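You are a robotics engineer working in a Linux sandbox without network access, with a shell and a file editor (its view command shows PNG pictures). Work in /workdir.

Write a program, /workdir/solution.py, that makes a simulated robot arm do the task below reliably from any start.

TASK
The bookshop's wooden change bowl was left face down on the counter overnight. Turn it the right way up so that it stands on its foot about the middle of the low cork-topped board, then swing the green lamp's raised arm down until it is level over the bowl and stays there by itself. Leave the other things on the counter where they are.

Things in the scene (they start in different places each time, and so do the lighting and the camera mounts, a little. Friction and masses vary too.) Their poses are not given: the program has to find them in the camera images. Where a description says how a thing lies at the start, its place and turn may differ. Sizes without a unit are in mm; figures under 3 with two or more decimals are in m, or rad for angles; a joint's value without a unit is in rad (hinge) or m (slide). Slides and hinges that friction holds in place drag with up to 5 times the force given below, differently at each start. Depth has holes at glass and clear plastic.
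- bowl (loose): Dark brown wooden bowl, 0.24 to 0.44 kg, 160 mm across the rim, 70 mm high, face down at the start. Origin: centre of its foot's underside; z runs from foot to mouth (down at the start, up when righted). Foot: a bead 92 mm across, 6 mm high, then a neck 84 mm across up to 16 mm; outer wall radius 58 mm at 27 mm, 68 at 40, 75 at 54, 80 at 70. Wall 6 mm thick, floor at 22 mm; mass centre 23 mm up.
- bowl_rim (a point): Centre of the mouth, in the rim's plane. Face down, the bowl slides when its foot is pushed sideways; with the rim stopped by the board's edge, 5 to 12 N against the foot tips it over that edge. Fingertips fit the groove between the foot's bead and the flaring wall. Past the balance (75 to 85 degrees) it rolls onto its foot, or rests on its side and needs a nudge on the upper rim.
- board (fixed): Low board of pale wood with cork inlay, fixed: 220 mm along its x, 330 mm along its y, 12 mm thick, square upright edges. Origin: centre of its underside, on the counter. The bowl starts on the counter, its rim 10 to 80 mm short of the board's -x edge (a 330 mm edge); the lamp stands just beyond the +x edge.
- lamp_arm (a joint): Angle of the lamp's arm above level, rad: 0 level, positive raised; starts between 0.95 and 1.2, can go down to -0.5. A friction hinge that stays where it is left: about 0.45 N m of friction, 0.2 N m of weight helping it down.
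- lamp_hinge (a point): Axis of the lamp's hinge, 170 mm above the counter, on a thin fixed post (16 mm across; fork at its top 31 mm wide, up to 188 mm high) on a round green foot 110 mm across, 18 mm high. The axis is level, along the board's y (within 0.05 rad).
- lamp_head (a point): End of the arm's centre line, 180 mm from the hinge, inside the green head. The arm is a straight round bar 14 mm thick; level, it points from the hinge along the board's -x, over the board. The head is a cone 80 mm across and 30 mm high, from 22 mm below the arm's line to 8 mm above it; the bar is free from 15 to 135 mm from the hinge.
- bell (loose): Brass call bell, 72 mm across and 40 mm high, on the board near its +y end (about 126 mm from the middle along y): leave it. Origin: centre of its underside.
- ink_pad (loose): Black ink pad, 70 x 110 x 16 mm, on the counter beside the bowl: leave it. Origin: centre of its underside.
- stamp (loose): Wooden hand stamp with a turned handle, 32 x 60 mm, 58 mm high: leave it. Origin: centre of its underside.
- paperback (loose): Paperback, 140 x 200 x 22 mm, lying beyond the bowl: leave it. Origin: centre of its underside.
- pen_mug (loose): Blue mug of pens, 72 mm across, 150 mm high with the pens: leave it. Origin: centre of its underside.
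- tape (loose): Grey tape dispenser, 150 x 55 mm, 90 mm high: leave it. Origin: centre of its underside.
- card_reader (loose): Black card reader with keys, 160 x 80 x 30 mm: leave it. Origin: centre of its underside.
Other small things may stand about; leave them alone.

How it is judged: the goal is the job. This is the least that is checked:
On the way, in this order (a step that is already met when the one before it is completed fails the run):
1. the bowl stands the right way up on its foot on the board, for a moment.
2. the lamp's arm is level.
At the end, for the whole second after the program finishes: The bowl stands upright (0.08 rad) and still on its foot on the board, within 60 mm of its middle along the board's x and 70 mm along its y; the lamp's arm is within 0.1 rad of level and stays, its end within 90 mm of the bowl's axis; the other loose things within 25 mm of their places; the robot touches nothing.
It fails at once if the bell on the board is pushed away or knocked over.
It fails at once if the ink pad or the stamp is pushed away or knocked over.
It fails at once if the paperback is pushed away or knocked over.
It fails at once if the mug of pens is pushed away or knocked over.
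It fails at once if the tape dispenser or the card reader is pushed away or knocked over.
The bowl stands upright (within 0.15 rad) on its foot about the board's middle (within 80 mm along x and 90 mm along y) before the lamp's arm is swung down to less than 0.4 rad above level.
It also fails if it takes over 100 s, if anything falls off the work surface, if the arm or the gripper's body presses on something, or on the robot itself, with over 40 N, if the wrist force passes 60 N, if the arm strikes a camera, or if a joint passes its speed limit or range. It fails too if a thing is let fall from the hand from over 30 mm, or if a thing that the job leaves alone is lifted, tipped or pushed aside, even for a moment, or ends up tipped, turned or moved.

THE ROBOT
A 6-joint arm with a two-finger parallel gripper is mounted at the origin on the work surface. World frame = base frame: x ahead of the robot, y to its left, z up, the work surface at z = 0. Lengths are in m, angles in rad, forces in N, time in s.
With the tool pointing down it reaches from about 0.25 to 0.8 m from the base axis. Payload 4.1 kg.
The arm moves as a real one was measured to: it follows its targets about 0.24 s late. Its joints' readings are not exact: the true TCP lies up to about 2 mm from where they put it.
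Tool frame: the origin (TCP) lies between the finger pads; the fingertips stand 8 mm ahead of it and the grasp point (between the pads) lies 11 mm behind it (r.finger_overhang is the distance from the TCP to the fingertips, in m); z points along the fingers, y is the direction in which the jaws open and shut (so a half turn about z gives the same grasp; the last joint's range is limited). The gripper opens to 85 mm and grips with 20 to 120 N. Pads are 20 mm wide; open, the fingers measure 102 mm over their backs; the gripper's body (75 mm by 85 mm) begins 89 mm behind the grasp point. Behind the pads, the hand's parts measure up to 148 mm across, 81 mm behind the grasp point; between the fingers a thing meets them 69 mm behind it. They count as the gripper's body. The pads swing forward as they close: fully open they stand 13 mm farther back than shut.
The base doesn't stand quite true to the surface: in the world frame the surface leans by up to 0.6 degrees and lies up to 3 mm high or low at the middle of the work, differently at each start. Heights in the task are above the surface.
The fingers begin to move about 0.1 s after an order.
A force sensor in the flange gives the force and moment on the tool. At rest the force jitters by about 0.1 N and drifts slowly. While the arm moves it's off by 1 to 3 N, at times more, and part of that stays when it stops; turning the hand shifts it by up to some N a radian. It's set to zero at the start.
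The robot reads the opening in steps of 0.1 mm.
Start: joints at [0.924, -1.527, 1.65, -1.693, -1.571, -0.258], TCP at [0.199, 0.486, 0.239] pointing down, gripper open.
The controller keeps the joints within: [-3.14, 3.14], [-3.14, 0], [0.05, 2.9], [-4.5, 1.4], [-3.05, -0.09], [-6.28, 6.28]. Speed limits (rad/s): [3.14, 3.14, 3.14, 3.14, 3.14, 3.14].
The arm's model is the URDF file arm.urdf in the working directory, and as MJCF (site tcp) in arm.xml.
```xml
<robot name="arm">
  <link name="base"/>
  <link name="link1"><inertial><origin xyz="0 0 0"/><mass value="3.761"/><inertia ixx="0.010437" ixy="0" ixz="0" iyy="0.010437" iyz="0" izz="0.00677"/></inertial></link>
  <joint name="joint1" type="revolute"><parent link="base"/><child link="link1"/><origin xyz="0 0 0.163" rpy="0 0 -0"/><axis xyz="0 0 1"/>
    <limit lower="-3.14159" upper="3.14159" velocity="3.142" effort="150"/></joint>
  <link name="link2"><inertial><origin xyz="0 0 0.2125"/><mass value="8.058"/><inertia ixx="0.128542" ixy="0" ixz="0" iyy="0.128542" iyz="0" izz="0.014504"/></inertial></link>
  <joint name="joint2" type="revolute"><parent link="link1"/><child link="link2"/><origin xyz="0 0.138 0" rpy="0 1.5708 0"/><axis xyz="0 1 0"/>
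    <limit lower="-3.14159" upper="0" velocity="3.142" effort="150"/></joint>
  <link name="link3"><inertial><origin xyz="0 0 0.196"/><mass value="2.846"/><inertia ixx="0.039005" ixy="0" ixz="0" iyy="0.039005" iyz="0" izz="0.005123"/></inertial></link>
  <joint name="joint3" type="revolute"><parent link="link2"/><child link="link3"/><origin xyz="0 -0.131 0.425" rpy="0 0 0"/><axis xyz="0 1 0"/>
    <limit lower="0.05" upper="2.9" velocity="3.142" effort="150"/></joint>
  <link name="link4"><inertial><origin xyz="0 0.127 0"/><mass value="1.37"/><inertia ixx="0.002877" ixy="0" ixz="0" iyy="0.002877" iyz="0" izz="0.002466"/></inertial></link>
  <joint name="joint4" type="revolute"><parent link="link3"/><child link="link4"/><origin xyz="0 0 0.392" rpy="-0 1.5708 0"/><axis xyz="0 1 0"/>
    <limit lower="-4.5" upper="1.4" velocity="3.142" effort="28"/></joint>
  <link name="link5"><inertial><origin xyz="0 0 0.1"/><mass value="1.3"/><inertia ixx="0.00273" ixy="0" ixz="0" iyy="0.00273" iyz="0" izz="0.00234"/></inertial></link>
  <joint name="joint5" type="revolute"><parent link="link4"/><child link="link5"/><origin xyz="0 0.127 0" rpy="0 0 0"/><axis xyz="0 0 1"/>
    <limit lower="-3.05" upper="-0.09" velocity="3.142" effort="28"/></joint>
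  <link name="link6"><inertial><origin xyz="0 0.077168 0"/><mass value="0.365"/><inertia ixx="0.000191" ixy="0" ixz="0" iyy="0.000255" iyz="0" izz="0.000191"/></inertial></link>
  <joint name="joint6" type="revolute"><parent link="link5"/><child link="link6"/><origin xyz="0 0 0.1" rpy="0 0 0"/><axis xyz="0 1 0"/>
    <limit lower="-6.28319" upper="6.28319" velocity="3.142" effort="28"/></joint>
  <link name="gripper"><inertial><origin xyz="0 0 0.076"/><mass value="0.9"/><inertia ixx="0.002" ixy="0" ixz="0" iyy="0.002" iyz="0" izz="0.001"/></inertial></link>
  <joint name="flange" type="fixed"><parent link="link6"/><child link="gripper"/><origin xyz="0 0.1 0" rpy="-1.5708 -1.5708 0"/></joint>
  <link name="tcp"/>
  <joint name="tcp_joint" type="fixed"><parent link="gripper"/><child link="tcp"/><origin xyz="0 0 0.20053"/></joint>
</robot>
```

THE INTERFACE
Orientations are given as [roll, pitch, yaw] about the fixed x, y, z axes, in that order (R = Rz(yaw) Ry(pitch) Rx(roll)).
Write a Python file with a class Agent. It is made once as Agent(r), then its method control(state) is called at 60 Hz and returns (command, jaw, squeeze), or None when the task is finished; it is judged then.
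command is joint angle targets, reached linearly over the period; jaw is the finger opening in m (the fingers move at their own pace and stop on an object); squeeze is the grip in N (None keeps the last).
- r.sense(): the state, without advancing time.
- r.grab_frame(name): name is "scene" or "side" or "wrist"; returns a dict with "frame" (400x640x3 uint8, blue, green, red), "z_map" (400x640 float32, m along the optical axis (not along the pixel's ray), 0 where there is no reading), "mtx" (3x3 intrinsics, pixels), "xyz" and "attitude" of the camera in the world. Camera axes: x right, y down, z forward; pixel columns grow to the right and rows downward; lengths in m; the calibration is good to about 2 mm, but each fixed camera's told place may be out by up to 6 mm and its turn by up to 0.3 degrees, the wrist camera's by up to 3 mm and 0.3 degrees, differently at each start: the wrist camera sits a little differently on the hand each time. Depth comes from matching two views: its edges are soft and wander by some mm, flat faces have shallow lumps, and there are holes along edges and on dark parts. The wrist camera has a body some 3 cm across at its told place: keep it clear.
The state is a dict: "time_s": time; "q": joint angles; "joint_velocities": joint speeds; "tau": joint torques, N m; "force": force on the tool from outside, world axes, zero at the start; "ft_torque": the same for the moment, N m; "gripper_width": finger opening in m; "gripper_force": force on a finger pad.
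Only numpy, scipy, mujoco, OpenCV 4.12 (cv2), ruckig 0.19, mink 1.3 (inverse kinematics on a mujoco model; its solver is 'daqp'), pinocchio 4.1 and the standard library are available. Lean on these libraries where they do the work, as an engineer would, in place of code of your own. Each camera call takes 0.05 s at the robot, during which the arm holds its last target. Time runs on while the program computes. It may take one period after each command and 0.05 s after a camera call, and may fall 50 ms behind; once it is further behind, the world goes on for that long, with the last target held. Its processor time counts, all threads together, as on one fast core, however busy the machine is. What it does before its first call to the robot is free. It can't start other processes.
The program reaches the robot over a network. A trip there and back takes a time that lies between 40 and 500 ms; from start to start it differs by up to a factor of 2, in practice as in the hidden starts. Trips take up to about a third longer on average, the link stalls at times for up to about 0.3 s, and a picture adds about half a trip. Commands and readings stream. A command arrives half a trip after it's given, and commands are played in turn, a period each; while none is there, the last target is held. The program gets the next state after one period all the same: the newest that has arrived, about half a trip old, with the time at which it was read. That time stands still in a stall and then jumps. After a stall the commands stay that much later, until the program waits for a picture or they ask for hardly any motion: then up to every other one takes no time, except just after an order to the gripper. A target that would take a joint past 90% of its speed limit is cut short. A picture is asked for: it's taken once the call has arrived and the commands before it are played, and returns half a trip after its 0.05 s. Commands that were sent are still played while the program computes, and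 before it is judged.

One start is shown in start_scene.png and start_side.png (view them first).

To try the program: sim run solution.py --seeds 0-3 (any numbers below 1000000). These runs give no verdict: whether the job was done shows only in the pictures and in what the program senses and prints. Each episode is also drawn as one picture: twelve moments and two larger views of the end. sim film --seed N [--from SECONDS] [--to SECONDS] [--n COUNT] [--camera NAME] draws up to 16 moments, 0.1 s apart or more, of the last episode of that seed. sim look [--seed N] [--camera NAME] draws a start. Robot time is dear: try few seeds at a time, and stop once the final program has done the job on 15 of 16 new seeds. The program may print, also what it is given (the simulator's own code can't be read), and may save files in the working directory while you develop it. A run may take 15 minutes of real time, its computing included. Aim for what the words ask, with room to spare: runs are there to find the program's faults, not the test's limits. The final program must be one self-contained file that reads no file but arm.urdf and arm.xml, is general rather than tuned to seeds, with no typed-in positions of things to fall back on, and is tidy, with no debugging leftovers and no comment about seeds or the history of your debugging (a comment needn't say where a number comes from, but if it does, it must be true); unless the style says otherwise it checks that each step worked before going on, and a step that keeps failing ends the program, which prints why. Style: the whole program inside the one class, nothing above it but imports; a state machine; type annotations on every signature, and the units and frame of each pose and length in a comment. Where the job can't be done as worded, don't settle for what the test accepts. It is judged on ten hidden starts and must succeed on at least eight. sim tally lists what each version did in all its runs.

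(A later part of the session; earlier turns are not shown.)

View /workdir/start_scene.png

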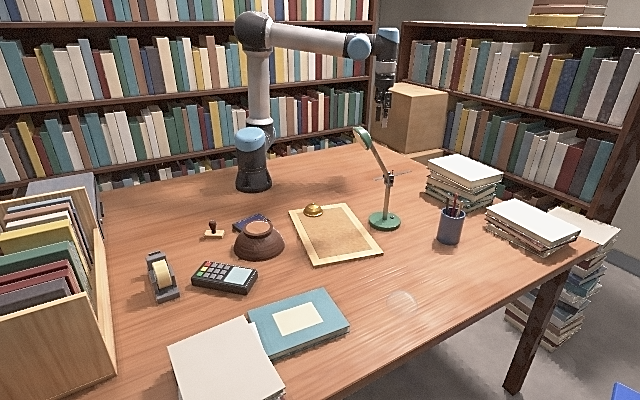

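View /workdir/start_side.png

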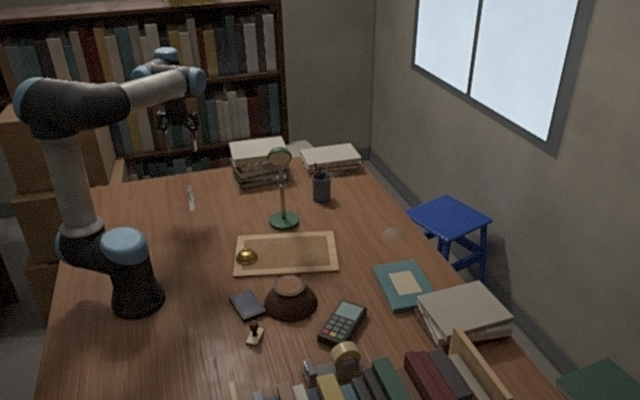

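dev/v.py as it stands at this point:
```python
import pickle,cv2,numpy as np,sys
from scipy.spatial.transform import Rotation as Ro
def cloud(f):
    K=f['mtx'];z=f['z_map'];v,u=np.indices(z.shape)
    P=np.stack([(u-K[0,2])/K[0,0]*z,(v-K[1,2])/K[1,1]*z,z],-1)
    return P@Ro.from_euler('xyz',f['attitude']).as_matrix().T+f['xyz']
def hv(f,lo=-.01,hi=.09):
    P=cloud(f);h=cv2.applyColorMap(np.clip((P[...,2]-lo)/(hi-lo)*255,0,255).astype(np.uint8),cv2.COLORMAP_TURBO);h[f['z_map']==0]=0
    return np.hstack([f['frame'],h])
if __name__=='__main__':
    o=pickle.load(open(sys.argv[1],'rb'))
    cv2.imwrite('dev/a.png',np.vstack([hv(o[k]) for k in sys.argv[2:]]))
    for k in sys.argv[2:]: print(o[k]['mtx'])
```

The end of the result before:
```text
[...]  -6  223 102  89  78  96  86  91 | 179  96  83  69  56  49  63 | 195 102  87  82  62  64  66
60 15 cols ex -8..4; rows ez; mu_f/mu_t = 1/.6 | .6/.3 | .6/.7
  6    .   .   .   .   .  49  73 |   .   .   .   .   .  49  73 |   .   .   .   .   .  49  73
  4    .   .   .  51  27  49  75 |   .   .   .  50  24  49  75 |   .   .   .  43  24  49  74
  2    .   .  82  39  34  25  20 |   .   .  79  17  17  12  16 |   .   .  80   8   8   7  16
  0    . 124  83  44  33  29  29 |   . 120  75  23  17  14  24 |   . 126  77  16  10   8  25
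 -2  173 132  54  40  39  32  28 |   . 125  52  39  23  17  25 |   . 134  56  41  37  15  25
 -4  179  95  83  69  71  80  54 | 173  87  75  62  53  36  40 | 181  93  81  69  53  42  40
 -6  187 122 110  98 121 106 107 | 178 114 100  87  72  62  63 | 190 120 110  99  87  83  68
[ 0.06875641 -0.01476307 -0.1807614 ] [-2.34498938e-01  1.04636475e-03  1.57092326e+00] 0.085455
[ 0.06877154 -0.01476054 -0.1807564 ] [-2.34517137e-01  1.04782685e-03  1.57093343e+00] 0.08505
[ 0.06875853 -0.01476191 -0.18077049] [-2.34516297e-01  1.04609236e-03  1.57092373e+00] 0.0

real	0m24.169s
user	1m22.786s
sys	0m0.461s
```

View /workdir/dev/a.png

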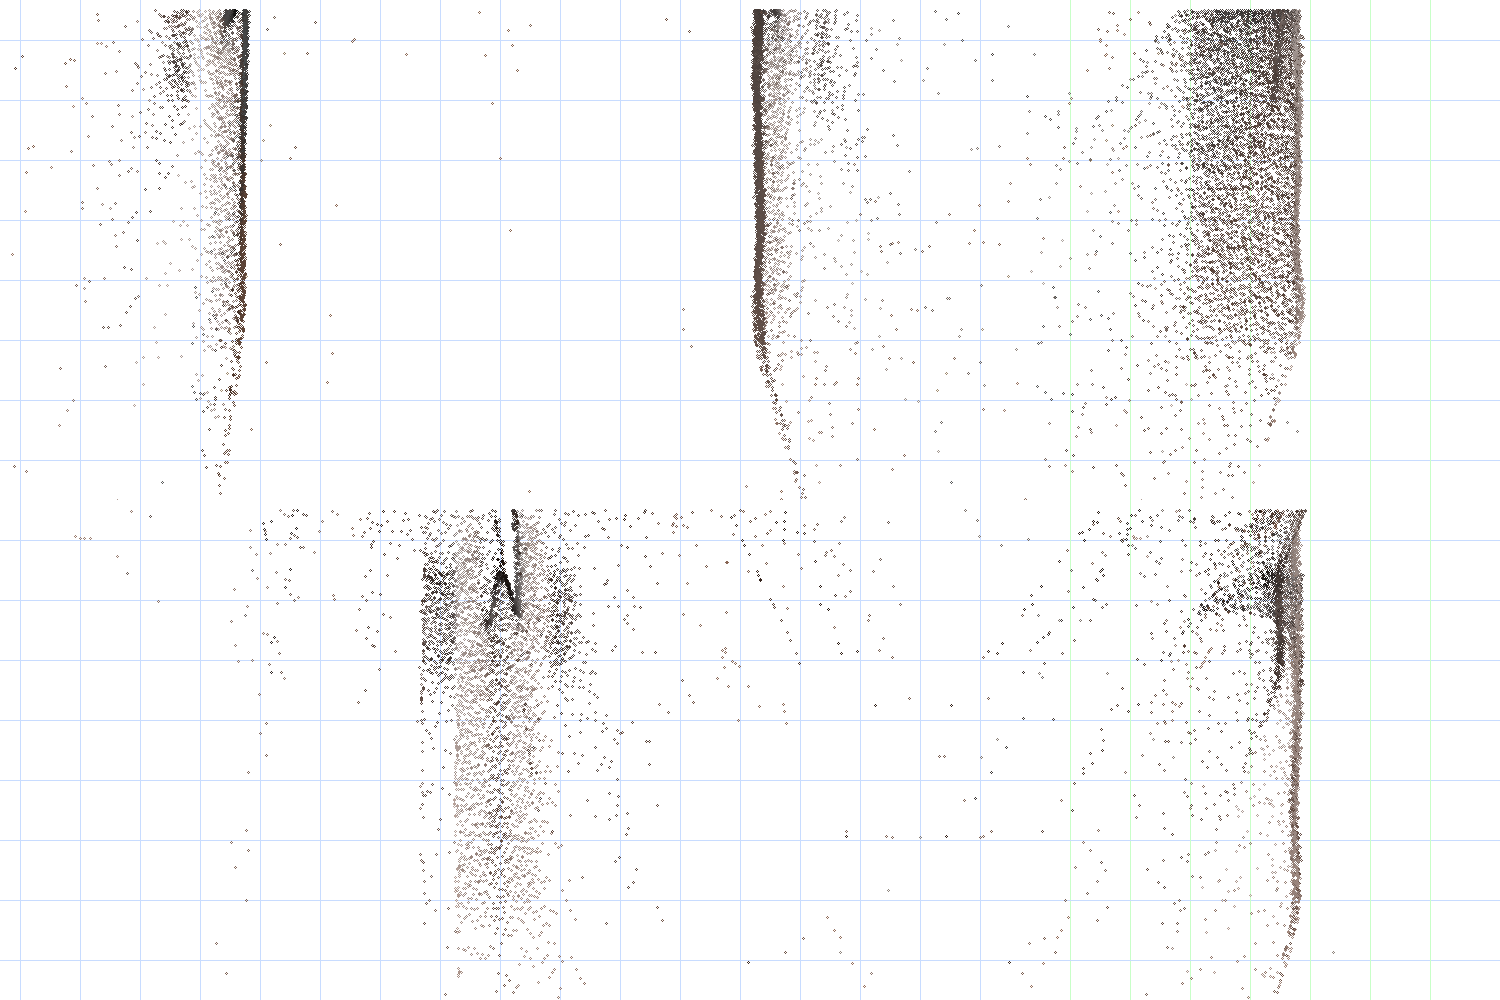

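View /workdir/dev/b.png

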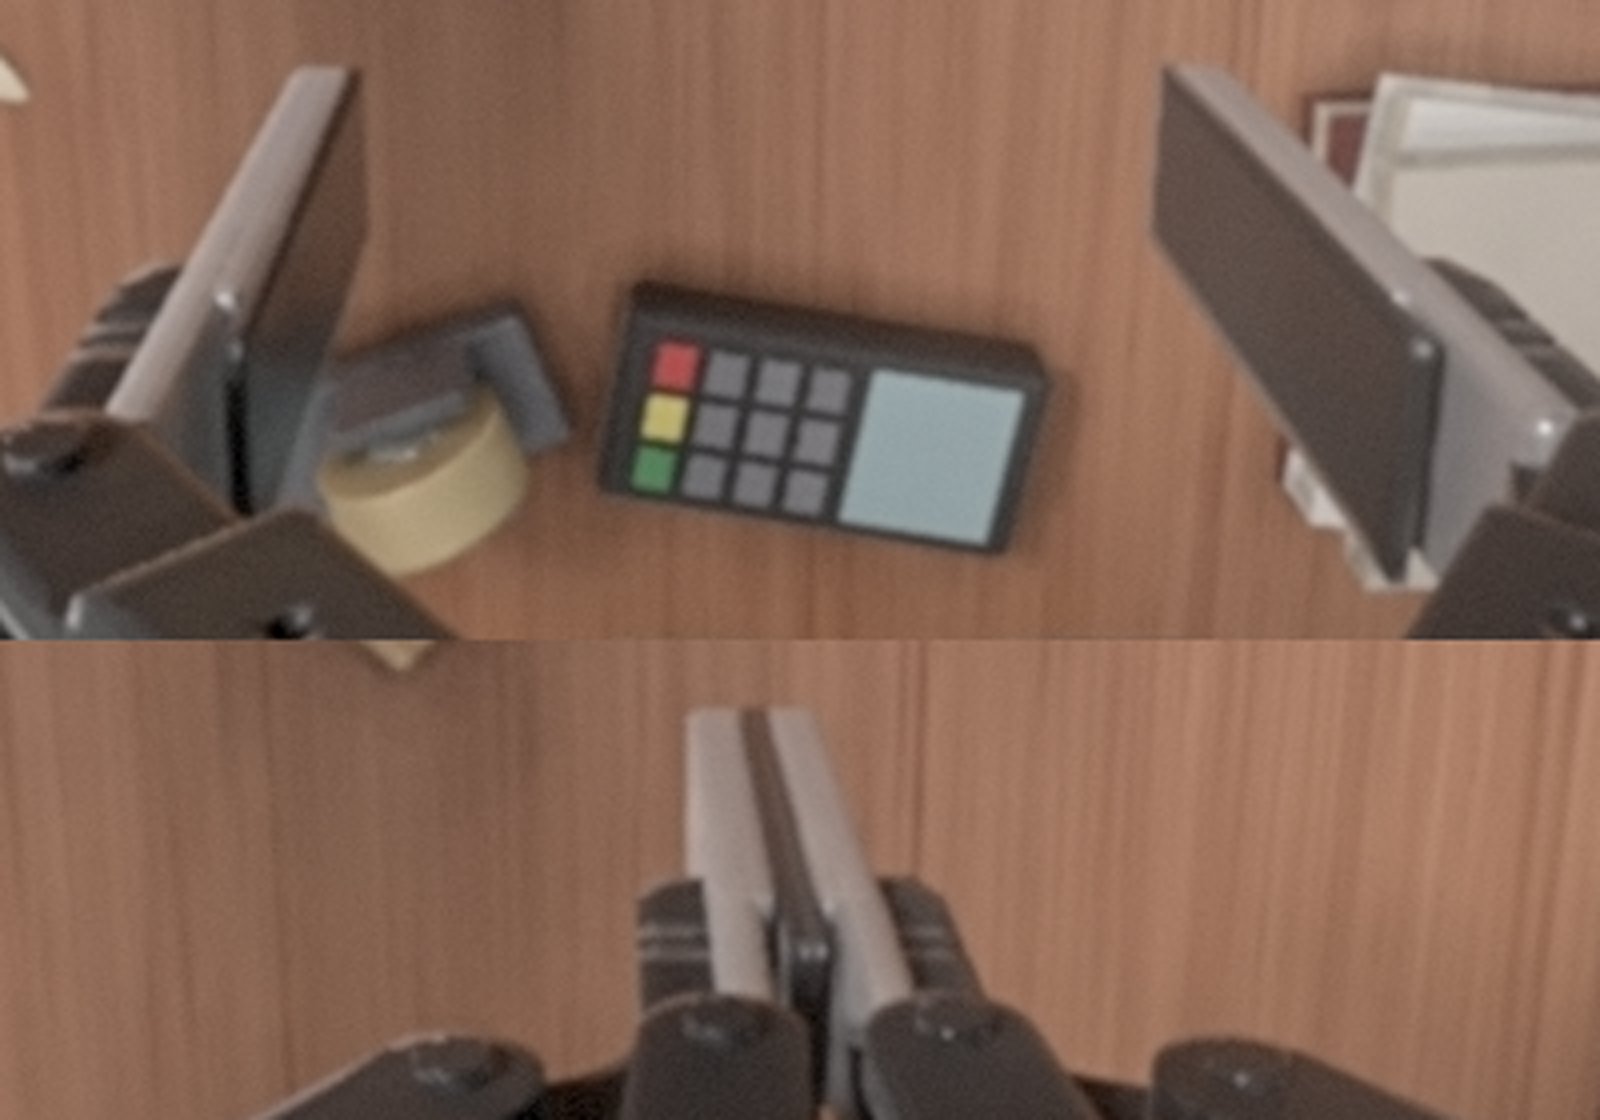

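```bash
cd /workdir; python3 - <<'E'
import sys; sys.path.insert(0,'dev')
from v import *
np.set_printoptions(precision=4,suppress=True,linewidth=200)
o=pickle.load(open('dev/data/p0.pkl','rb'))
ims=[]
for k in('scene','side'):
    f=o[k];P=cloud(f)[f['z_map']>0];C=f['frame'][f['z_map']>0]
    i=((P[:,0]+.1)/.004).astype(int);j=((P[:,1]+.8)/.004).astype(int);m=(i>=0)&(i<300)&(j>=0)&(j<400)&(P[:,2]>-.03)&(P[:,2]<.4)
    H=np.full((300,400),-1.);np.maximum.at(H,(i[m],j[m]),P[m,2])
    h=cv2.applyColorMap(np.clip((H+.01)/.1*255,0,255).astype(np.uint8),cv2.COLORMAP_TURBO);h[H==-1]=0
    h2=cv2.applyColorMap(np.clip((H)/.4*255,0,255).astype(np.uint8),cv2.COLORMAP_TURBO);h2[H==-1]=0
    ims.append(np.hstack([h,h2]))
cv2.imwrite('dev/a.png',cv2.resize(np.vstack(ims),None,fx=2,fy=2,interpolation=0))
L=o['log']
for s,q in L[::12]: print(round(s['time_s'],3),(s['q']-q),s['force'],s['gripper_width'])
E
```

View /workdir/dev/a.png

```text
0.0 [ 0. -0.  0. -0.  0.  0.] [0. 0. 0.] 0.085455
0.683 [ 0.     -0.0035  0.0281 -0.0246  0.      0.    ] [ 0.1966  0.2377 -0.1215] 0.085185
0.883 [ 0.     -0.0172  0.1387 -0.121   0.      0.    ] [-0.3025  0.1867 -0.8638] 0.08505
1.083 [ 0.     -0.0334  0.2684 -0.2342  0.     -0.    ] [-0.55    0.1496 -0.9279] 0.08505
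1.283 [-0.     -0.0391  0.3142 -0.2744  0.     -0.    ] [ 0.4729  0.7499 -0.4773] 0.08505
1.467 [-0.     -0.0318  0.2545 -0.2228  0.     -0.    ] [ 0.7058  1.0987 -0.9052] 0.08505
1.683 [-0.     -0.0139  0.1081 -0.0952  0.     -0.    ] [-0.2131  0.1767  0.3152] 0.08505
1.883 [-0.     -0.004   0.0303 -0.027   0.     -0.    ] [-0.2252  0.4819  0.8368] 0.08505
2.083 [-0.     -0.0009  0.0065 -0.0059  0.     -0.    ] [ 0.3867  0.508  -0.3298] 0.08505
2.283 [-0.     -0.0002  0.0013 -0.0012  0.     -0.    ] [ 0.3355  0.3228 -0.4658] 0.08505
2.483 [-0.     -0.      0.0002 -0.0002  0.     -0.    ] [ 0.0164  0.5493 -0.7545] 0.08505
2.692 [ 0.0052  0.0001 -0.0004  0.0003 -0.      0.0066] [ 0.0218  0.478  -0.6878] 0.08505
2.883 [ 0.0402  0.001  -0.0034  0.0024  0.      0.0507] [-0.5461  0.6365 -0.3446] 0.08505
3.092 [ 0.1084  0.0028 -0.0093  0.0064  0.0001  0.1366] [-1.0855  0.8134 -0.6492] 0.08505
3.275 [ 0.2009  0.0051 -0.0172  0.0119  0.0001  0.2532] [-0.4003  1.0929 -0.4348] 0.08505
3.483 [ 0.2832  0.0073 -0.0242  0.0168  0.0001  0.3571] [-0.0668  1.3007 -0.5506] 0.08505
3.683 [ 0.347   0.0091 -0.0296  0.0206  0.0001  0.4378] [-0.5067  1.5214 -1.4898] 0.08505
3.883 [ 0.3784  0.01   -0.0323  0.0224  0.0001  0.4777] [ 0.34    1.4222 -0.4153] 0.08505
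4.083 [ 0.3724  0.01   -0.0318  0.0221  0.      0.4704] [1.3031 1.4534 0.0351] 0.08505
4.292 [ 0.3212  0.0087 -0.0274  0.019  -0.      0.4061] [2.3935 1.4672 0.4444] 0.08505
4.483 [ 0.2578  0.007  -0.022   0.0153 -0.      0.3262] [1.876  1.6602 0.47  ] 0.08505
4.683 [ 0.1694  0.0046 -0.0145  0.01   -0.0001  0.2147] [ 2.1908  0.3003 -0.5013] 0.08505
4.883 [ 0.0842  0.0024 -0.0072  0.005  -0.0001  0.1071] [1.6157 0.9169 0.0544] 0.08505
5.083 [ 0.027   0.0008 -0.0023  0.0016 -0.0001  0.0348] [ 1.0715  2.0591 -0.0082] 0.08505
5.283 [ 0.0061  0.0002 -0.0005  0.0004 -0.      0.0081] [ 1.489   2.0819 -0.2624] 0.08505
5.492 [ 0.0011  0.     -0.0001  0.0001 -0.      0.0015] [1.8004 2.1042 0.0297] 0.08505
5.683 [ 0.0002  0.     -0.      0.     -0.      0.0003] [1.5478 2.1626 0.1146] 0.08505
6.425 [ 0.      0.     -0.0002  0.0002 -0.      0.    ] [1.6602 2.2648 0.3187] 0.08505
6.633 [ 0.0029  0.0001 -0.0184  0.0183 -0.      0.0029] [1.5817 2.2375 0.0175] 0.07911
6.825 [ 0.0123  0.0003 -0.0791  0.0787  0.      0.0123] [1.3616 2.4547 0.318 ] 0.050355000000000004
7.017 [ 0.0247  0.0005 -0.1584  0.1573  0.      0.0246] [1.524  1.8973 0.828 ] 0.0216
7.225 [ 0.0322  0.0008 -0.2069  0.2055  0.      0.0321] [ 1.3986  1.4699 -0.0384] 0.0
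7.425 [ 0.032   0.0009 -0.2057  0.2046  0.      0.032 ] [1.4976 1.7629 0.5018] 0.0
7.633 [ 0.023   0.0008 -0.148   0.1475 -0.      0.023 ] [1.4723 1.5419 0.047 ] 0.0
7.825 [ 0.0116  0.0005 -0.075   0.075  -0.      0.0117] [0.9491 2.6446 0.7972] 0.0
8.025 [ 0.0034  0.0003 -0.022   0.0223 -0.      0.0035] [1.4193 2.4247 0.041 ] 0.0
8.225 [ 0.0007  0.0001 -0.0049  0.005  -0.      0.0008] [1.5195 1.9954 0.2681] 0.0
8.433 [ 0.0001  0.     -0.0009  0.0009 -0.      0.0001] [1.6498 2.0654 0.3214] 0.0
8.625 [ 0.      0.     -0.0002  0.0002 -0.      0.    ] [1.7302 1.7146 0.5141] 0.0
```

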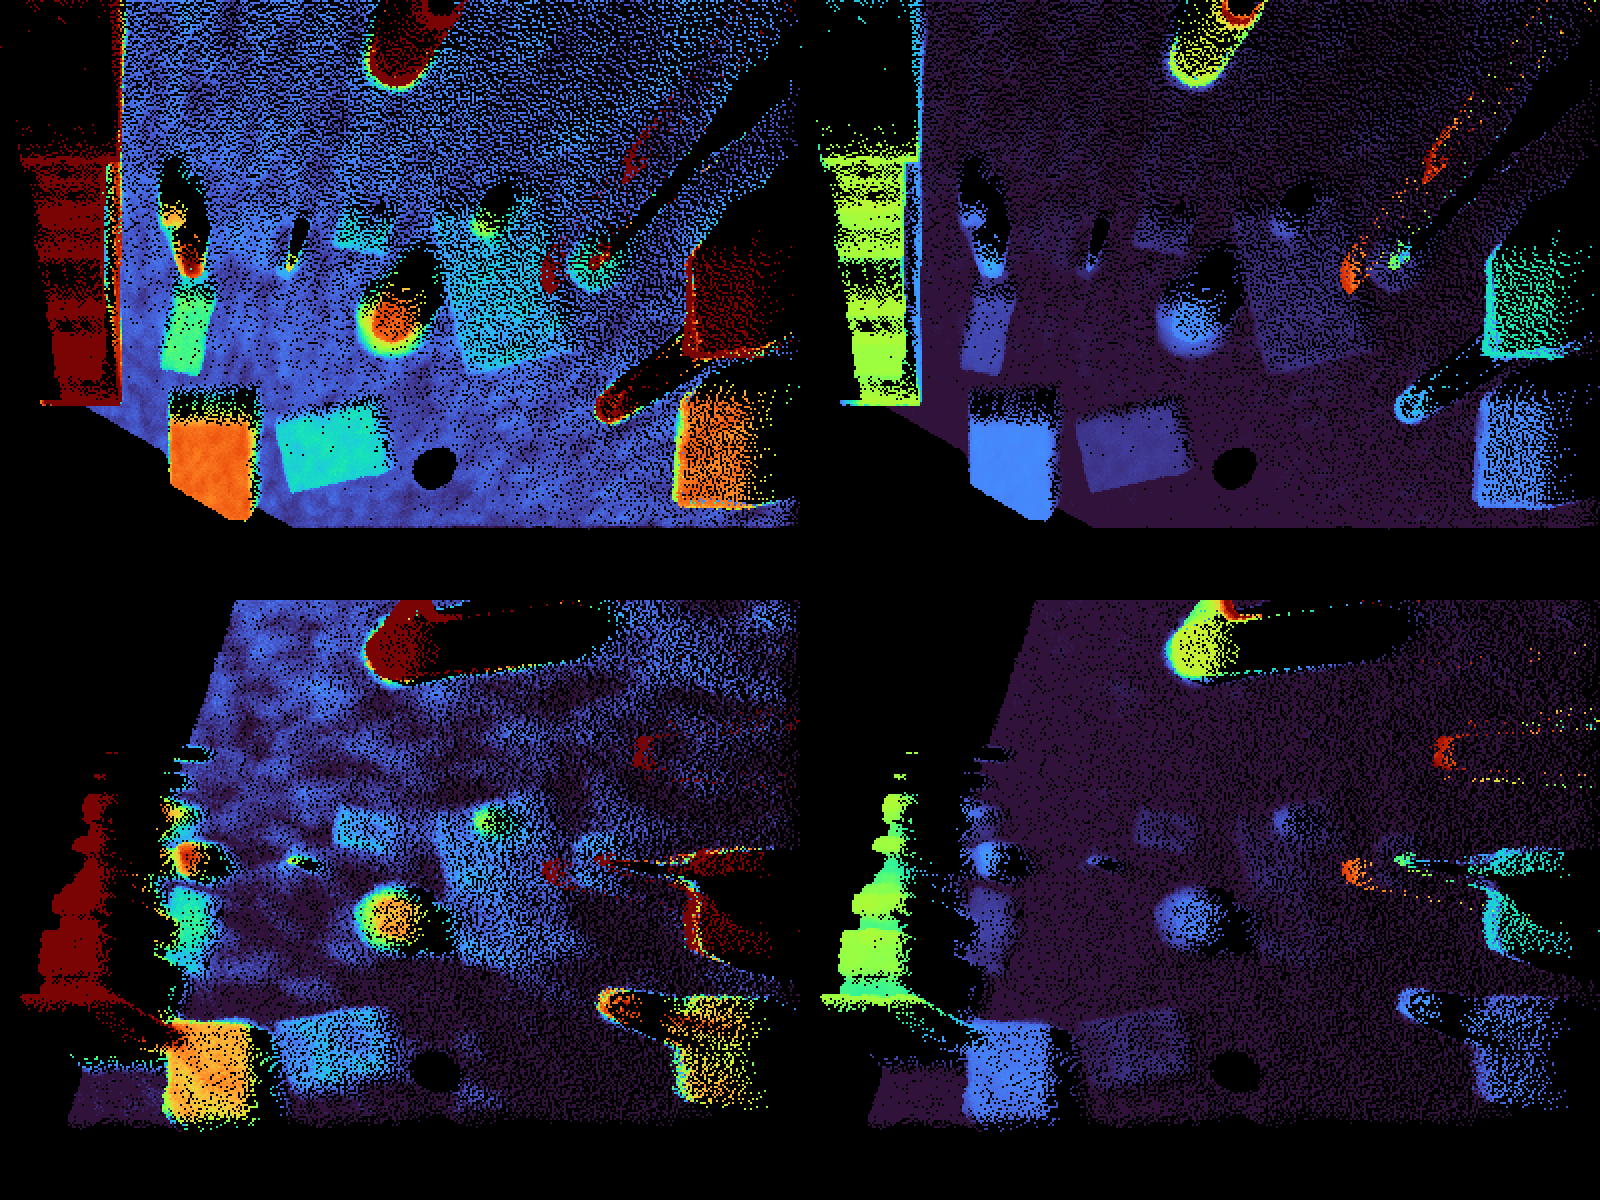

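```bash
cd /workdir; cat > solution.py <<'E'
from collections import deque
from typing import Any, Callable, Generator, Optional

import cv2
import mink
import mujoco
import numpy as np
import ruckig
from scipy.ndimage import map_coordinates
from scipy.optimize import least_squares
from scipy.spatial.transform import Rotation


class Agent:
    """Tips the face-down bowl over the board's edge, centres it and lowers the lamp's arm.

    Units are m, rad, N and s throughout. Frames:
      world  the robot's base frame.
      board  origin on the counter under the board's middle, x towards the lamp, z the counter's
             normal. Every position below is in this frame unless its comment says otherwise.
      tool   origin at the TCP, z along the fingers, y along the jaws' travel.
      bowl   origin at the centre of the mouth; its section is given as (radius, depth), the
             depth running along the bowl's axis from the mouth to the foot.
    The hand's attitude is a heading about the board's z and a lean: with a positive lean the
    fingers point down and along the heading. The jaws open in the plane of the lean.
    The bowl's tilt is 0 face down and pi upright.

    Each state is a generator that yields once per control period and returns the next state.
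    """

    Step = Generator[None, None, Any]

    PERIOD = 1 / 60  # s
    REACH = (0.2, 0.85)  # m from the base axis, world: where things are searched for
    CELL = 0.005  # m, cell of the height map

    BOARD_HALF = np.array([0.110, 0.165])  # m, along the board's x and y
    BOARD_TOP = 0.012  # m above the counter
    # Bowl frame, (radius, depth) in m: outer wall from rim to neck, then the whole section.
    WALL = np.array([(80, 0), (75, 16), (68, 30), (58, 43), (42, 54)]) / 1000
    SECTION = np.vstack([WALL, np.array([(42, 64), (46, 64), (46, 70), (-10, 70), (-10, 48),
                                         (40, 48), (54, 39), (63, 27), (69, 14), (74, 0)]) / 1000])
    RIM_RADIUS, FOOT_RADIUS, BOWL_HEIGHT = 0.080, 0.046, 0.070  # m, bowl frame
    GROOVE = np.array([0.0425, 0.0605])  # m, bowl (radius, depth): the fingertip's front corner

    FINGER_THICKNESS = 0.0075  # m, tool y
    HOOK_JAW = 0.040  # m, opening that keeps the idle finger clear of the foot
    HOOK_SETBACK = 0.0015  # m, tool z: how far the fingertips stand back at that opening
    HOOK_LEAN = np.radians(45)
    VIEW_HEIGHT = 0.44  # m, TCP above the counter: clear of the raised lamp

    class Fault(Exception):
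        """Something has gone wrong that the program cannot put right."""

    def __init__(self, r: Any) -> None:
        self.robot = r
        self.arm = mink.Configuration(mujoco.MjModel.from_xml_path("arm.xml"))
        self.sensed_arm = mink.Configuration(self.arm.model)
        self.task = mink.FrameTask("tcp", "site", position_cost=1.0, orientation_cost=1.0)
        self.limits = [mink.ConfigurationLimit(self.arm.model)]
        self.section_distance = self.make_section_distance()
        # Tool frame, m: the inner tip corner of the rear finger, and the shut fingers' tip.
        self.hook = np.array([0, self.HOOK_JAW / 2, r.finger_overhang - self.HOOK_SETBACK])
        self.tip = np.array([0, 0, r.finger_overhang])

        self.origin, self.axes = np.zeros(3), np.eye(3)  # board frame in the world, m
        self.mouth, self.bowl_axis = np.zeros(3), np.array([0.0, 0.0, 1.0])  # board frame, m
        self.bias = np.zeros(3)  # m, board frame: places as touched minus places as seen
        self.jaw, self.squeeze = 0.085, 100.0  # m, N
        self.state: dict = {}
        self.forces: deque = deque(maxlen=4)  # N, world
        self.force_zero = np.zeros(3)  # N, world
        self.tries: dict[str, int] = {}
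        self.states: dict[str, Callable[[], Agent.Step]] = {
            "survey": self.survey, "measure": self.measure, "touch": self.touch,
            "slide": self.slide, "tip": self.tip_over, "inspect": self.inspect,
            "nudge": self.nudge, "centre": self.centre, "find_lamp": self.find_lamp}
        self.running = self.survey()

    # ------------------------------------------------------------------ state machine

    def control(self, state: dict) -> Optional[tuple[np.ndarray, float, float]]:
        if not self.state:
            self.arm.update(np.array(state["q"]))
        self.state = state
        self.forces.append(np.array(state["force"]))
        try:
            while True:
                try:
                    next(self.running)
                    return self.arm.q, self.jaw, self.squeeze
                except StopIteration as finished:
                    name = finished.value
                self.say(name)
                if name == "done":
                    return None
                self.tries[name] = self.tries.get(name, 0) + 1
                if self.tries[name] > (8 if name == "inspect" else 3):
                    raise self.Fault(f"step '{name}' keeps failing")
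                self.running = self.states[name]()
        except self.Fault as fault:
            self.say(f"giving up: {fault}")
            return None

    def say(self, text: str) -> None:
        print(f"{self.state['time_s']:5.1f} s  {text}")

    def survey(self) -> Step:
        """Find the board and the bowl roughly with a fixed camera, then rise."""
        for camera in ("scene", "side", "scene"):
            if self.find_layout(self.robot.grab_frame(camera)):
                break
        else:
            raise self.Fault("the board and the bowl are not to be seen")
        position, attitude = self.tcp(self.arm)
        yield from self.move([*position[:2], self.VIEW_HEIGHT - 0.02], attitude)
        return "measure"

    def measure(self) -> Step:
        """Measure the counter, the board and the bowl from above with the wrist camera."""
        yield from self.move([-0.13, 0.01, self.VIEW_HEIGHT], self.attitude(0.0), speed=0.5)
        yield from self.settle()
        frame = self.robot.grab_frame("wrist")
        mouth = self.origin + self.axes @ self.mouth  # m, world
        if not self.fit_board(frame):
            return "measure"
        self.mouth = (mouth - self.origin) @ self.axes
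        if not self.fit_bowl(frame, [(self.mouth, 0.0)]) or self.bowl_tilt() > 0.1:
            return "measure"
        return "touch"

    def touch(self) -> Step:
        """Touch the top of the foot, to learn the groove's height as the arm reckons it."""
        attitude = self.attitude(self.HOOK_LEAN, self.slide_heading())
        heel = self.hook + [0, self.FINGER_THICKNESS, 0]  # m, tool: the lowest corner
        spot = np.array([self.mouth[0] - 0.02, self.mouth[1], self.BOWL_HEIGHT])
        self.jaw, self.squeeze = self.HOOK_JAW, 100.0
        yield from self.move(spot + [0, 0, 0.04], attitude, heel)
        yield from self.move(spot + [0, 0, 0.007], attitude, heel, speed=0.08)
        yield from self.tare()
        contact = yield from self.probe(np.array([0.0, 0.0, -1.0]), 0.015, 3.0, heel)
        yield from self.move(spot + [0, 0, 0.012], attitude, heel)
        if contact is None:
            return "measure"
        self.bias = np.array([0, 0, contact[2] - self.BOWL_HEIGHT])
        self.say(f"foot touched {self.bias[2] * 1000:+.1f} mm from where it was seen")
        return "slide"

    def slide(self) -> Step:
        """Put a fingertip in the groove and push the bowl until the board's edge stops it."""
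        heading = self.slide_heading()
        attitude = self.attitude(self.HOOK_LEAN, heading)
        ahead, along_x = self.level(heading), self.level(0.0)
        radius, height = self.GROOVE
        centre = np.array([*self.mouth[:2], height]) + self.bias  # on the bowl's axis
        stop_x = -self.BOARD_HALF[0] - self.RIM_RADIUS  # the bowl's axis with the rim at the edge
        behind = centre - (radius + 0.014) * ahead
        yield from self.move(behind + [0, 0, 0.025], attitude, self.hook)
        yield from self.move(behind, attitude, self.hook, speed=0.08)
        centre += ahead * max(stop_x - 0.007 - centre[0], 0.0) / ahead[0]
        yield from self.move(centre - radius * ahead, attitude, self.hook, speed=0.04)
        if heading != 0.0:
            yield from self.move(centre - (radius + 0.003) * ahead, attitude, self.hook)
            yield from self.move(centre - (radius + 0.003) * along_x,
                                 self.attitude(self.HOOK_LEAN), self.hook)
        yield from self.tare()
        contact = yield from self.probe(along_x, 0.022, 5.0, self.hook)
        if contact is None:
            yield from self.move(self.tcp(self.arm)[0] + [-0.02, 0, 0.02], attitude)
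            return "inspect"
        self.mouth = np.array([stop_x, centre[1], 0.0])
        self.bias[0] = contact[0] - (stop_x - radius)
        self.say(f"edge touched {self.bias[0] * 1000:+.1f} mm from where it was seen")
        return "tip"

    def tip_over(self) -> Step:
        """Carry the groove along its arc past the balance, giving way where the bowl jams."""
        edge = np.array([-self.BOARD_HALF[0], self.mouth[1], self.BOARD_TOP]) + self.bias
        end_tilt, tilt, rate = np.radians(98), 0.0, 0.0
        give = 0.0  # m, away from the edge
        while tilt < end_tilt:
            groove = edge + self.groove_from_edge(tilt)
            outward = (groove - edge) / np.linalg.norm(groove - edge)
            thrust = self.force() @ outward  # N
            give += np.clip(0.00015 * (thrust - 7.0), -0.0005, 0.004) * self.PERIOD
            give = max(give, -0.001)
            if give > 0.02 or np.linalg.norm(self.force()) > 45.0:
                break
            rate += 0.08 * (np.interp(thrust, [12.0, 28.0], [0.15, 0.0]) - rate)
            tilt += rate * self.PERIOD
            lean = np.interp(tilt, [0.0, np.radians(60)], [self.HOOK_LEAN, np.radians(5)])
            self.aim(groove + give * outward, self.attitude(lean), self.hook)
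            self.dbg = (tilt, give, thrust)
            yield
        position, attitude = self.tcp(self.arm)
        yield from self.move(position + [0, 0, 0.075], attitude, speed=0.08, limit=55.0)
        self.mouth[0] = -self.BOARD_HALF[0]
        return "inspect"

    def inspect(self) -> Step:
        """See how the bowl lies, and choose what it needs next."""
        position, attitude = self.tcp(self.arm)
        if position[2] < 0.17:
            yield from self.move([*position[:2], 0.17], attitude)
        y = self.mouth[1]
        yield from self.move([-0.10, y + 0.01, 0.25], self.attitude(0.1))
        yield from self.settle()
        edge_x = -self.BOARD_HALF[0]
        guesses = [(np.array([edge_x - self.RIM_RADIUS, y, 0.0]), 0.0),
                   (np.array([edge_x - 0.025, y, 0.078]), np.radians(107)),
                   (np.array([-0.02, y, self.BOARD_TOP + self.BOWL_HEIGHT]), np.pi)]
        if not self.fit_bowl(self.robot.grab_frame("wrist"), guesses):
            yield from self.wait(0.7)
            return "inspect"
        if self.bowl_tilt() < 0.5:
            return "touch"
        if self.bowl_tilt() < np.radians(135):
            return "nudge"
        if self.bowl_tilt() < np.pi - 0.08:
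            yield from self.wait(0.7)
            return "inspect"
        return "centre" if np.linalg.norm(self.mouth[:2]) > 0.02 else "find_lamp"

    def nudge(self) -> Step:
        """Push the upper rim of the bowl on its side until it rolls onto its foot."""
        heading = np.arctan2(self.bowl_axis[1], self.bowl_axis[0])
        ahead, attitude = self.level(heading), self.attitude(np.radians(15), heading)
        upward = np.cross(self.bowl_axis, np.cross([0, 0, 1], ahead))  # in the mouth's plane
        rim = self.mouth + self.RIM_RADIUS * upward - [0, 0, 0.016]
        pivot = self.mouth + self.BOWL_HEIGHT * self.bowl_axis - self.FOOT_RADIUS * upward
        start, end = rim - 0.03 * ahead, rim + ((pivot - rim) @ ahead + 0.028) * ahead
        self.jaw = 0.0
        yield from self.move(start + [0, 0, 0.05], attitude, self.tip)
        yield from self.move(start, attitude, self.tip)
        yield from self.move(end, attitude, self.tip, speed=0.05)
        yield from self.wait(0.6)
        return "inspect"

    def centre(self) -> Step:
        """Pinch the rim and bring the upright bowl to the board's middle."""
        attitude = self.attitude(np.radians(20))
        fingers = attitude[:, 2]
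        # m from the mouth's centre: on the wall's mid line, a fingertip's length below the rim
        grip = np.array([0.003 - self.RIM_RADIUS, 0, 0]) + 0.018 * fingers
        height = self.BOARD_TOP + self.BOWL_HEIGHT + self.bias[2]
        source, target = grip + [*self.mouth[:2], height], grip + [0, 0, height]
        lift = np.array([0, 0, 0.004])
        self.jaw, self.squeeze = 0.035, 40.0
        yield from self.move(source - 0.04 * fingers, attitude, self.tip)
        yield from self.move(source, attitude, self.tip, speed=0.08)
        yield from self.settle()
        self.jaw = 0.0
        yield from self.wait(0.8)
        self.say(f"rim pinched at {self.state['gripper_width'] * 1000:.1f} mm")
        if 0.003 < self.state["gripper_width"] < 0.016:
            yield from self.move(source + lift, attitude, self.tip)
            yield from self.move(target + lift, attitude, self.tip, speed=0.06)
            yield from self.move(target, attitude, self.tip, speed=0.02)
            yield from self.settle()
            self.mouth[:2] = 0.0
        self.jaw = 0.035
        yield from self.wait(0.6)
        yield from self.move(self.tcp(self.arm)[0] - 0.04 * fingers, attitude)
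        return "inspect"

    def find_lamp(self) -> Step:
        self.jaw = 0.0
        yield from self.move([-0.10, 0, self.VIEW_HEIGHT - 0.01], self.attitude(0.0))
        yield from self.move([0.22, 0.01, self.VIEW_HEIGHT - 0.01], self.attitude(-0.2))
        yield from self.settle()
        self.robot.grab_frame("wrist")
        return "done"

    # ------------------------------------------------------------------ geometry

    @staticmethod
    def level(heading: float) -> np.ndarray:
        """Level unit vector at a heading, board frame."""
        return np.array([np.cos(heading), np.sin(heading), 0.0])

    @staticmethod
    def attitude(lean: float, heading: float = 0.0) -> np.ndarray:
        """The tool's axes in the board frame; the wrist camera is on the board's -y side."""
        down = np.array([[0.0, -1.0, 0.0], [-1.0, 0.0, 0.0], [0.0, 0.0, -1.0]])
        return Rotation.from_euler("yz", [-lean, heading]).as_matrix() @ down

    def bowl_tilt(self) -> float:
        return float(np.arccos(np.clip(self.bowl_axis[2], -1, 1)))

    def slide_heading(self) -> float:
        """Heading that slides the bowl towards the middle of the board's edge."""
        gap = -self.BOARD_HALF[0] - self.RIM_RADIUS - self.mouth[0]  # m
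        if abs(self.mouth[1]) < 0.010 or gap < 0.015:
            return 0.0
        return float(np.clip(np.arctan2(-self.mouth[1], gap - 0.007), -0.45, 0.45))

    def groove_from_edge(self, tilt: float) -> np.ndarray:
        """The groove's place (m, board axes) from the board's top edge at a tilt of the bowl.

        The rim stays on the counter, sliding back once the wall leans on the edge.
        """
        turn = np.array([[np.cos(tilt), np.sin(tilt)], [-np.sin(tilt), np.cos(tilt)]])
        wall = (self.WALL - self.WALL[0]) @ turn.T  # m, (x, z) from the rim's lowest point
        slid = max(np.interp(self.BOARD_TOP, wall[:, 1], wall[:, 0]), 0.0)
        x, z = turn @ (self.GROOVE * [-1, 1] - self.WALL[0])
        return np.array([x - slid, 0.0, z - self.BOARD_TOP])

    # ------------------------------------------------------------------ motion

    def tcp(self, arm: mink.Configuration) -> tuple[np.ndarray, np.ndarray]:
        """The TCP's position (m) and the tool's axes, board frame."""
        pose = arm.get_transform_frame_to_world("tcp", "site").as_matrix()
        return (pose[:3, 3] - self.origin) @ self.axes, self.axes.T @ pose[:3, :3]

    def force(self) -> np.ndarray:
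        """Smoothed force on the tool since the last tare (N, board axes)."""
        return (np.mean(self.forces, axis=0) - self.force_zero) @ self.axes

    def aim(self, place: np.ndarray, attitude: np.ndarray, point: np.ndarray) -> None:
        """Set the joint targets that put a point (m, tool) at a place (m, board)."""
        position = self.origin + self.axes @ (place - attitude @ point)  # m, world
        self.task.set_target(mink.SE3.from_rotation_and_translation(
            mink.SO3.from_matrix(self.axes @ attitude), position))
        for _ in range(2):
            velocity = mink.solve_ik(self.arm, [self.task], self.PERIOD, "daqp", 1e-6,
                                     limits=self.limits)
            self.arm.integrate_inplace(velocity, self.PERIOD)
        if np.linalg.norm(self.task.compute_error(self.arm)) > 0.005:
            raise self.Fault("a pose is out of the arm's reach")

    def progress(self, duration: float) -> np.ndarray:
        """Jerk-limited steps from 0 to 1, one per period, at a top rate of 1 / duration."""
        rate = 1 / max(duration, 0.15)
        request, profile = ruckig.InputParameter(1), ruckig.Trajectory(1)
        request.target_position, request.max_velocity = [1.0], [rate]
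        request.max_acceleration, request.max_jerk = [rate / 0.25], [rate / 0.025]
        ruckig.Ruckig(1).calculate(request, profile)
        times = np.linspace(0, profile.duration, int(profile.duration / self.PERIOD) + 2)
        return np.array([profile.at_time(t)[0][0] for t in times[1:]])

    def move(self, place: Any, attitude: np.ndarray, point: np.ndarray = np.zeros(3),
             speed: float = 0.3, limit: float = 30.0) -> Step:
        """Move a point (m, tool) straight to a place (m, board); stop at `limit` newtons."""
        position, first = self.tcp(self.arm)
        start = position + first @ point
        shift = np.asarray(place) - start
        turn = Rotation.from_matrix(attitude @ first.T).as_rotvec()
        for share in self.progress(max(np.linalg.norm(shift) / speed, np.linalg.norm(turn) / 1.0)):
            if np.linalg.norm(self.force()) > limit:
                yield from self.back_off(start, first, point)
                raise self.Fault("the hand ran into something")
            self.aim(start + share * shift,
                     Rotation.from_rotvec(share * turn).as_matrix() @ first, point)
            yield

    def back_off(self, place: np.ndarray, attitude: np.ndarray, point: np.ndarray) -> Step:
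        yield from self.move(place, attitude, point, speed=0.1, limit=np.inf)

    def probe(self, direction: np.ndarray, travel: float, threshold: float,
              point: np.ndarray) -> Step:
        """Creep up to `travel` m; return where the point (m, tool) met `threshold` N, or None."""
        position, attitude = self.tcp(self.arm)
        start = position + attitude @ point
        for distance in np.arange(0, travel, 0.004 * self.PERIOD):
            if -self.force() @ direction > threshold:
                self.sensed_arm.update(np.array(self.state["q"]))
                position, sensed = self.tcp(self.sensed_arm)
                contact = position + sensed @ point
                self.aim(start + direction * ((contact - start) @ direction), attitude, point)
                return contact
            self.aim(start + distance * direction, attitude, point)
            yield
        return None

    def wait(self, duration: float) -> Step:
        for _ in range(round(duration / self.PERIOD)):
            yield

    def settle(self) -> Step:
        """Hold until the arm has caught up with its targets."""
        for _ in range(round(1.5 / self.PERIOD)):
            if np.abs(self.state["q"] - self.arm.q).max() < 0.001:
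                break
            yield

    def tare(self) -> Step:
        yield from self.settle()
        yield from self.wait(0.1)
        self.force_zero = np.mean(self.forces, axis=0)

    # ------------------------------------------------------------------ perception

    def cloud(self, frame: dict, max_step: float) -> np.ndarray:
        """A picture's points (m, board), without those at depth steps over `max_step` m."""
        depth, lens = frame["z_map"], frame["mtx"]
        filled = cv2.medianBlur(depth, 3)
        step = cv2.morphologyEx(filled, cv2.MORPH_GRADIENT, np.ones((3, 3), np.uint8))
        row, column = np.nonzero((depth > 0) & (step < max_step))
        rays = np.column_stack([(column - lens[0, 2]) / lens[0, 0],
                                (row - lens[1, 2]) / lens[1, 1], np.ones(len(row))])
        turn = self.axes.T @ Rotation.from_euler("xyz", frame["attitude"]).as_matrix()
        return (rays * depth[row, column, None]) @ turn.T + (frame["xyz"] - self.origin) @ self.axes

    @staticmethod
    def thin(points: np.ndarray, count: int) -> np.ndarray:
        return points[np.linspace(0, len(points) - 1, min(count, len(points))).astype(int)]

    def fit_counter(self, points: np.ndarray) -> np.ndarray:
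        """Plane z = a x + b y + c (m, the points' frame) of the bare counter, as (a, b, c)."""
        points = self.thin(points[np.abs(points[:, 2]) < 0.02], 5000)
        if len(points) < 500:
            raise self.Fault("the counter is not to be seen")
        design = np.column_stack([points[:, :2], np.ones(len(points))])
        plane = np.array([0.0, 0.0, np.percentile(points[:, 2], 35)])
        for band in (0.008, 0.006, 0.005, 0.004, 0.003, 0.003):
            near = np.abs(points[:, 2] - design @ plane) < band
            plane = np.linalg.lstsq(design[near], points[near, 2], rcond=None)[0]
        return plane

    def set_board_frame(self, centre: np.ndarray, heading: float, plane: np.ndarray) -> None:
        """Move the board frame to a centre (m), heading and plane given in the present one."""
        z = np.array([-plane[0], -plane[1], 1.0]) / np.linalg.norm([*plane[:2], 1.0])
        y = np.cross(z, self.level(heading))
        y /= np.linalg.norm(y)
        self.origin = self.origin + self.axes @ [*centre, plane @ [*centre, 1.0]]
        self.axes = self.axes @ np.column_stack([np.cross(y, z), y, z])

    @staticmethod
    def match(heights: np.ndarray, seen: np.ndarray, model: np.ndarray,
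              mask: np.ndarray) -> tuple[float, np.ndarray]:
        """Least RMS difference (m) of a height model over a height map, and its cell."""
        def total(image: np.ndarray, kernel: np.ndarray) -> np.ndarray:
            return cv2.filter2D(np.float32(image), -1, np.float32(kernel),
                                borderType=cv2.BORDER_CONSTANT)

        count = total(seen, mask)
        error = (total(seen * heights ** 2, mask) - 2 * total(seen * heights, mask * model)
                 + total(seen, mask * model ** 2)) / np.maximum(count, 1)
        error[count < 0.5 * mask.sum()] = np.inf
        cell = np.unravel_index(np.argmin(error), error.shape)
        return float(np.sqrt(abs(error[cell]))), np.array(cell)

    def find_layout(self, frame: dict) -> bool:
        """Place the board frame and the bowl to within some mm, while the board frame is unset."""
        points = self.cloud(frame, 0.03)
        reach = np.hypot(points[:, 0], points[:, 1])
        points = points[(reach > self.REACH[0]) & (reach < self.REACH[1]) & (points[:, 0] > 0)]
        plane = self.fit_counter(points)
        height = points[:, 2] - points[:, :2] @ plane[:2] - plane[2]
        points, height = points[np.abs(height) < 0.25], height[np.abs(height) < 0.25]
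        corner = points[:, :2].min(axis=0)  # m, world
        cells = np.round((points[:, :2] - corner) / self.CELL).astype(int)
        sums, counts = np.zeros((2, *(cells.max(axis=0) + 1)))
        np.add.at(sums, tuple(cells.T), height)
        np.add.at(counts, tuple(cells.T), 1)
        heights, seen = sums / np.maximum(counts, 1), counts > 0

        x, y = np.mgrid[-44:45, -44:45] * self.CELL  # m from a model's centre, world axes
        radius = np.hypot(x, y)
        dome = np.where(radius < self.FOOT_RADIUS, self.BOWL_HEIGHT,
                        np.interp(radius, *self.WALL[::-1].T))
        bowl_error, cell = self.match(heights, seen, dome, radius < self.RIM_RADIUS + 0.01)
        bowl = corner + cell * self.CELL  # m, world
        fits = []
        for heading in np.radians(np.arange(0, 180, 5)):
            c, s = np.cos(heading), np.sin(heading)
            outside = np.maximum(np.abs(c * x + s * y) - self.BOARD_HALF[0],
                                 np.abs(c * y - s * x) - self.BOARD_HALF[1])
            error, cell = self.match(heights, seen & (np.abs(heights) < 0.028),
                                     (outside < 0) * self.BOARD_TOP, outside < 0.025)
            fits.append((error, heading, *(corner + cell * self.CELL)))
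        board_error, heading, *board = min(fits)
        across = (board - bowl) @ self.level(heading)[:2]  # m from the bowl to the board's middle
        self.say(f"rough {bowl_error:.4f} {board_error:.4f} {across:.3f} {np.round(board,3)} {heading:.2f}")
        if bowl_error > 0.02 or board_error > 0.007 or not 0.17 < abs(across) < 0.31:
            return False
        self.set_board_frame(np.array(board), heading + np.pi * (across < 0), plane)
        self.mouth = (np.array([*bowl, self.origin[2]]) - self.origin) @ self.axes
        return True

    def fit_board(self, frame: dict) -> bool:
        """Refine the board frame from the step along the board's outline."""
        points = self.cloud(frame, 0.012)
        points = points[(np.abs(points[:, 0] + 0.08) < 0.3) & (np.abs(points[:, 1]) < 0.28)]
        outside = (np.abs(points[:, :2]) - self.BOARD_HALF).max(axis=1)
        plane = self.fit_counter(points[outside > 0.02])
        points[:, 2] -= points[:, :2] @ plane[:2] + plane[2]
        points = self.thin(points[(np.abs(outside) < 0.03) & (np.abs(points[:, 2]) < 0.017)], 6000)
        if len(points) < 2000:
            return False

        def misfit(pose: np.ndarray, blur: float) -> np.ndarray:
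            local = (points - [*pose[:2], 0]) @ Rotation.from_euler("z", pose[2]).as_matrix()
            beyond = (np.abs(local[:, :2]) - self.BOARD_HALF - pose[3]).max(axis=1)
            return self.BOARD_TOP * (1 - np.tanh(beyond / blur)) / 2 - points[:, 2]

        pose = np.zeros(4)  # centre x, y (m), heading, and the outline's spread (m) in the depth
        for blur in (0.008, 0.003):
            fit = least_squares(misfit, pose, args=(blur,), loss="soft_l1", f_scale=0.002,
                                x_scale=[1, 1, 5, 1], max_nfev=20)
            pose = fit.x
        self.say(f"board {pose.round(4)} {np.median(np.abs(fit.fun)):.4f} {plane.round(4)}")
        if np.median(np.abs(fit.fun)) > 0.0025 or abs(pose[3]) > 0.006:
            return False
        self.set_board_frame(pose[:2], pose[2], plane)
        return True

    def make_section_distance(self) -> np.ndarray:
        """Signed distance (m) to the bowl's section, in 0.5 mm cells from (-50, -50) mm."""
        solid = np.zeros((340, 400), np.uint8)
        cv2.fillPoly(solid, [np.round((self.SECTION + 0.05) * 2000).astype(np.int32)], 1)
        outside = cv2.distanceTransform(1 - solid, cv2.DIST_L2, cv2.DIST_MASK_PRECISE)
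        inside = cv2.distanceTransform(solid, cv2.DIST_L2, cv2.DIST_MASK_PRECISE)
        return (outside - np.maximum(inside - 1, 0)).astype(float) / 2000

    def fit_bowl(self, frame: dict, guesses: list[tuple[np.ndarray, float]]) -> bool:
        """Fit the bowl's pose, starting from guesses of (mouth's centre in m, tilt)."""
        points = self.cloud(frame, 0.012)
        floor = np.where(points[:, 0] < -self.BOARD_HALF[0] - 0.005, 0.0, self.BOARD_TOP)
        hand, _ = self.tcp(self.arm)
        points = points[(points[:, 2] > floor + 0.02) & (points[:, 2] < min(0.18, hand[2] - 0.03))]
        near = np.min([np.linalg.norm(points[:, :2] - mouth[:2], axis=1) for mouth, _ in guesses], 0)
        points = self.thin(points[near < 0.12], 1200)
        if len(points) < 300:
            return False

        def axis(pose: np.ndarray) -> np.ndarray:
            return Rotation.from_euler("xy", pose[3:]).as_matrix()[:, 2]

        def misfit(pose: np.ndarray) -> np.ndarray:
            offset = points - pose[:3]
            depth = offset @ axis(pose)
            radius = np.sqrt(np.maximum((offset ** 2).sum(axis=1) - depth ** 2, 0))
            return map_coordinates(self.section_distance, (np.array([depth, radius]) + 0.05) * 2000,
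                                   order=1, mode="nearest")

        fits = []
        for mouth, tilt in guesses:
            pose = np.array([*mouth, 0.0, tilt])  # mouth's centre (m), turns about x and y
            for scale in (0.010, 0.002):
                fit = least_squares(misfit, pose, loss="cauchy", f_scale=scale, max_nfev=20,
                                    x_scale=[1, 1, 1, 10, 10])
                pose = fit.x
            fits.append(fit)
        best = min(fits, key=lambda fit: fit.cost)
        share = np.mean(np.abs(best.fun) < 0.003)
        self.say(f"bowl: mouth at {np.round(best.x[:3] * 1000)} mm, axis {axis(best.x).round(2)}, "
                 f"{share:.0%} of the points fit")
        if share < 0.6:
            return False
        self.mouth, self.bowl_axis = best.x[:3], axis(best.x)
        return True
E
cat > dev/wrap.py <<'E'
import pickle,os,numpy as np
ns={}; exec(open('solution.py').read(),ns)
class R:
    def __init__(s,r,o): s.r=r;s.o=o;s.finger_overhang=r.finger_overhang
    def sense(s): return s.r.sense()
    def grab_frame(s,n):
        f=s.r.grab_frame(n); a=s.o; a.frames.append(dict(f,name=n,origin=a.origin.copy(),axes=a.axes.copy(),mouth=a.mouth.copy(),q=a.arm.q,t=a.state['time_s'])); return f
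class Agent(ns['Agent']):
    def __init__(s,r):
        s.frames=[];s.log=[];s.dbg=None; super().__init__(R(r,s))
    def control(s,st):
        try: o=super().control(st)
        except Exception:
            import traceback; traceback.print_exc(); o=None
        s.log.append((st,s.arm.q,s.running.__name__,s.dbg,s.force_zero,s.jaw)); s.dbg=None
        if o is None:
            k=len(os.listdir('dev/data')); pickle.dump(dict(frames=s.frames,log=s.log,origin=s.origin,axes=s.axes),open(f'dev/data/r{k}.pkl','wb')); print('saved',k)
        return o
E
cat > dev/off.py <<'E'
import pickle,numpy as np,time,sys
sys.path.insert(0,'.')
from solution import Agent
class R: finger_overhang=.008
def new():
    a=Agent(R()); a.state={'time_s':0}; return a
if __name__=='__main__':
    o=pickle.load(open('dev/data/p0.pkl','rb'))
    for k in('scene','side'):
        a=new();t=time.time(); print(a.find_layout(o[k]),a.origin,a.mouth,time.time()-t)
    a.arm.update(np.array([-0.55106,-1.48560439,1.13653522,-1.22173137,-1.57079825,-2.12185266]))
    t=time.time();a.fit_bowl(o['w1'],[(a.mouth,0)]);print(time.time()-t)
    t=time.time();n=sum(1 for _ in a.move([0,0,.3],a.attitude(.5)) if not a.forces.append(np.zeros(3))) if not a.forces.append(np.zeros(3)) else 0;print(n,(time.time()-t)/n,a.tcp(a.arm))
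E
python3 dev/off.py
```

```text
  0.0 s  rough 0.0044 0.0032 0.226 [0.465 0.202] 1.83
True [0.4650474  0.20177201 0.00099843] [-0.22578992 -0.01196848  0.00081747] 0.37640905380249023
  0.0 s  rough 0.0074 0.0052 0.224 [0.47  0.204] 1.75
True [ 0.47001506  0.20379933 -0.00990267] [-2.23889231e-01 -3.16004698e-02  1.49893380e-04] 0.35982775688171387
  0.0 s  bowl: mouth at [-223.  -23.    8.] mm, axis [-0.    0.01  1.  ], 99% of the points fit
0.03682541847229004
110 0.00016837553544477984 (array([-3.52442902e-15,  1.15732733e-15,  3.00000000e-01]), array([[ 1.36027266e-15, -8.77582562e-01,  4.79425539e-01],
       [-1.00000000e+00, -7.64133976e-16,  1.41171402e-15],
       [-8.75910319e-16, -4.79425539e-01, -8.77582562e-01]]))
```

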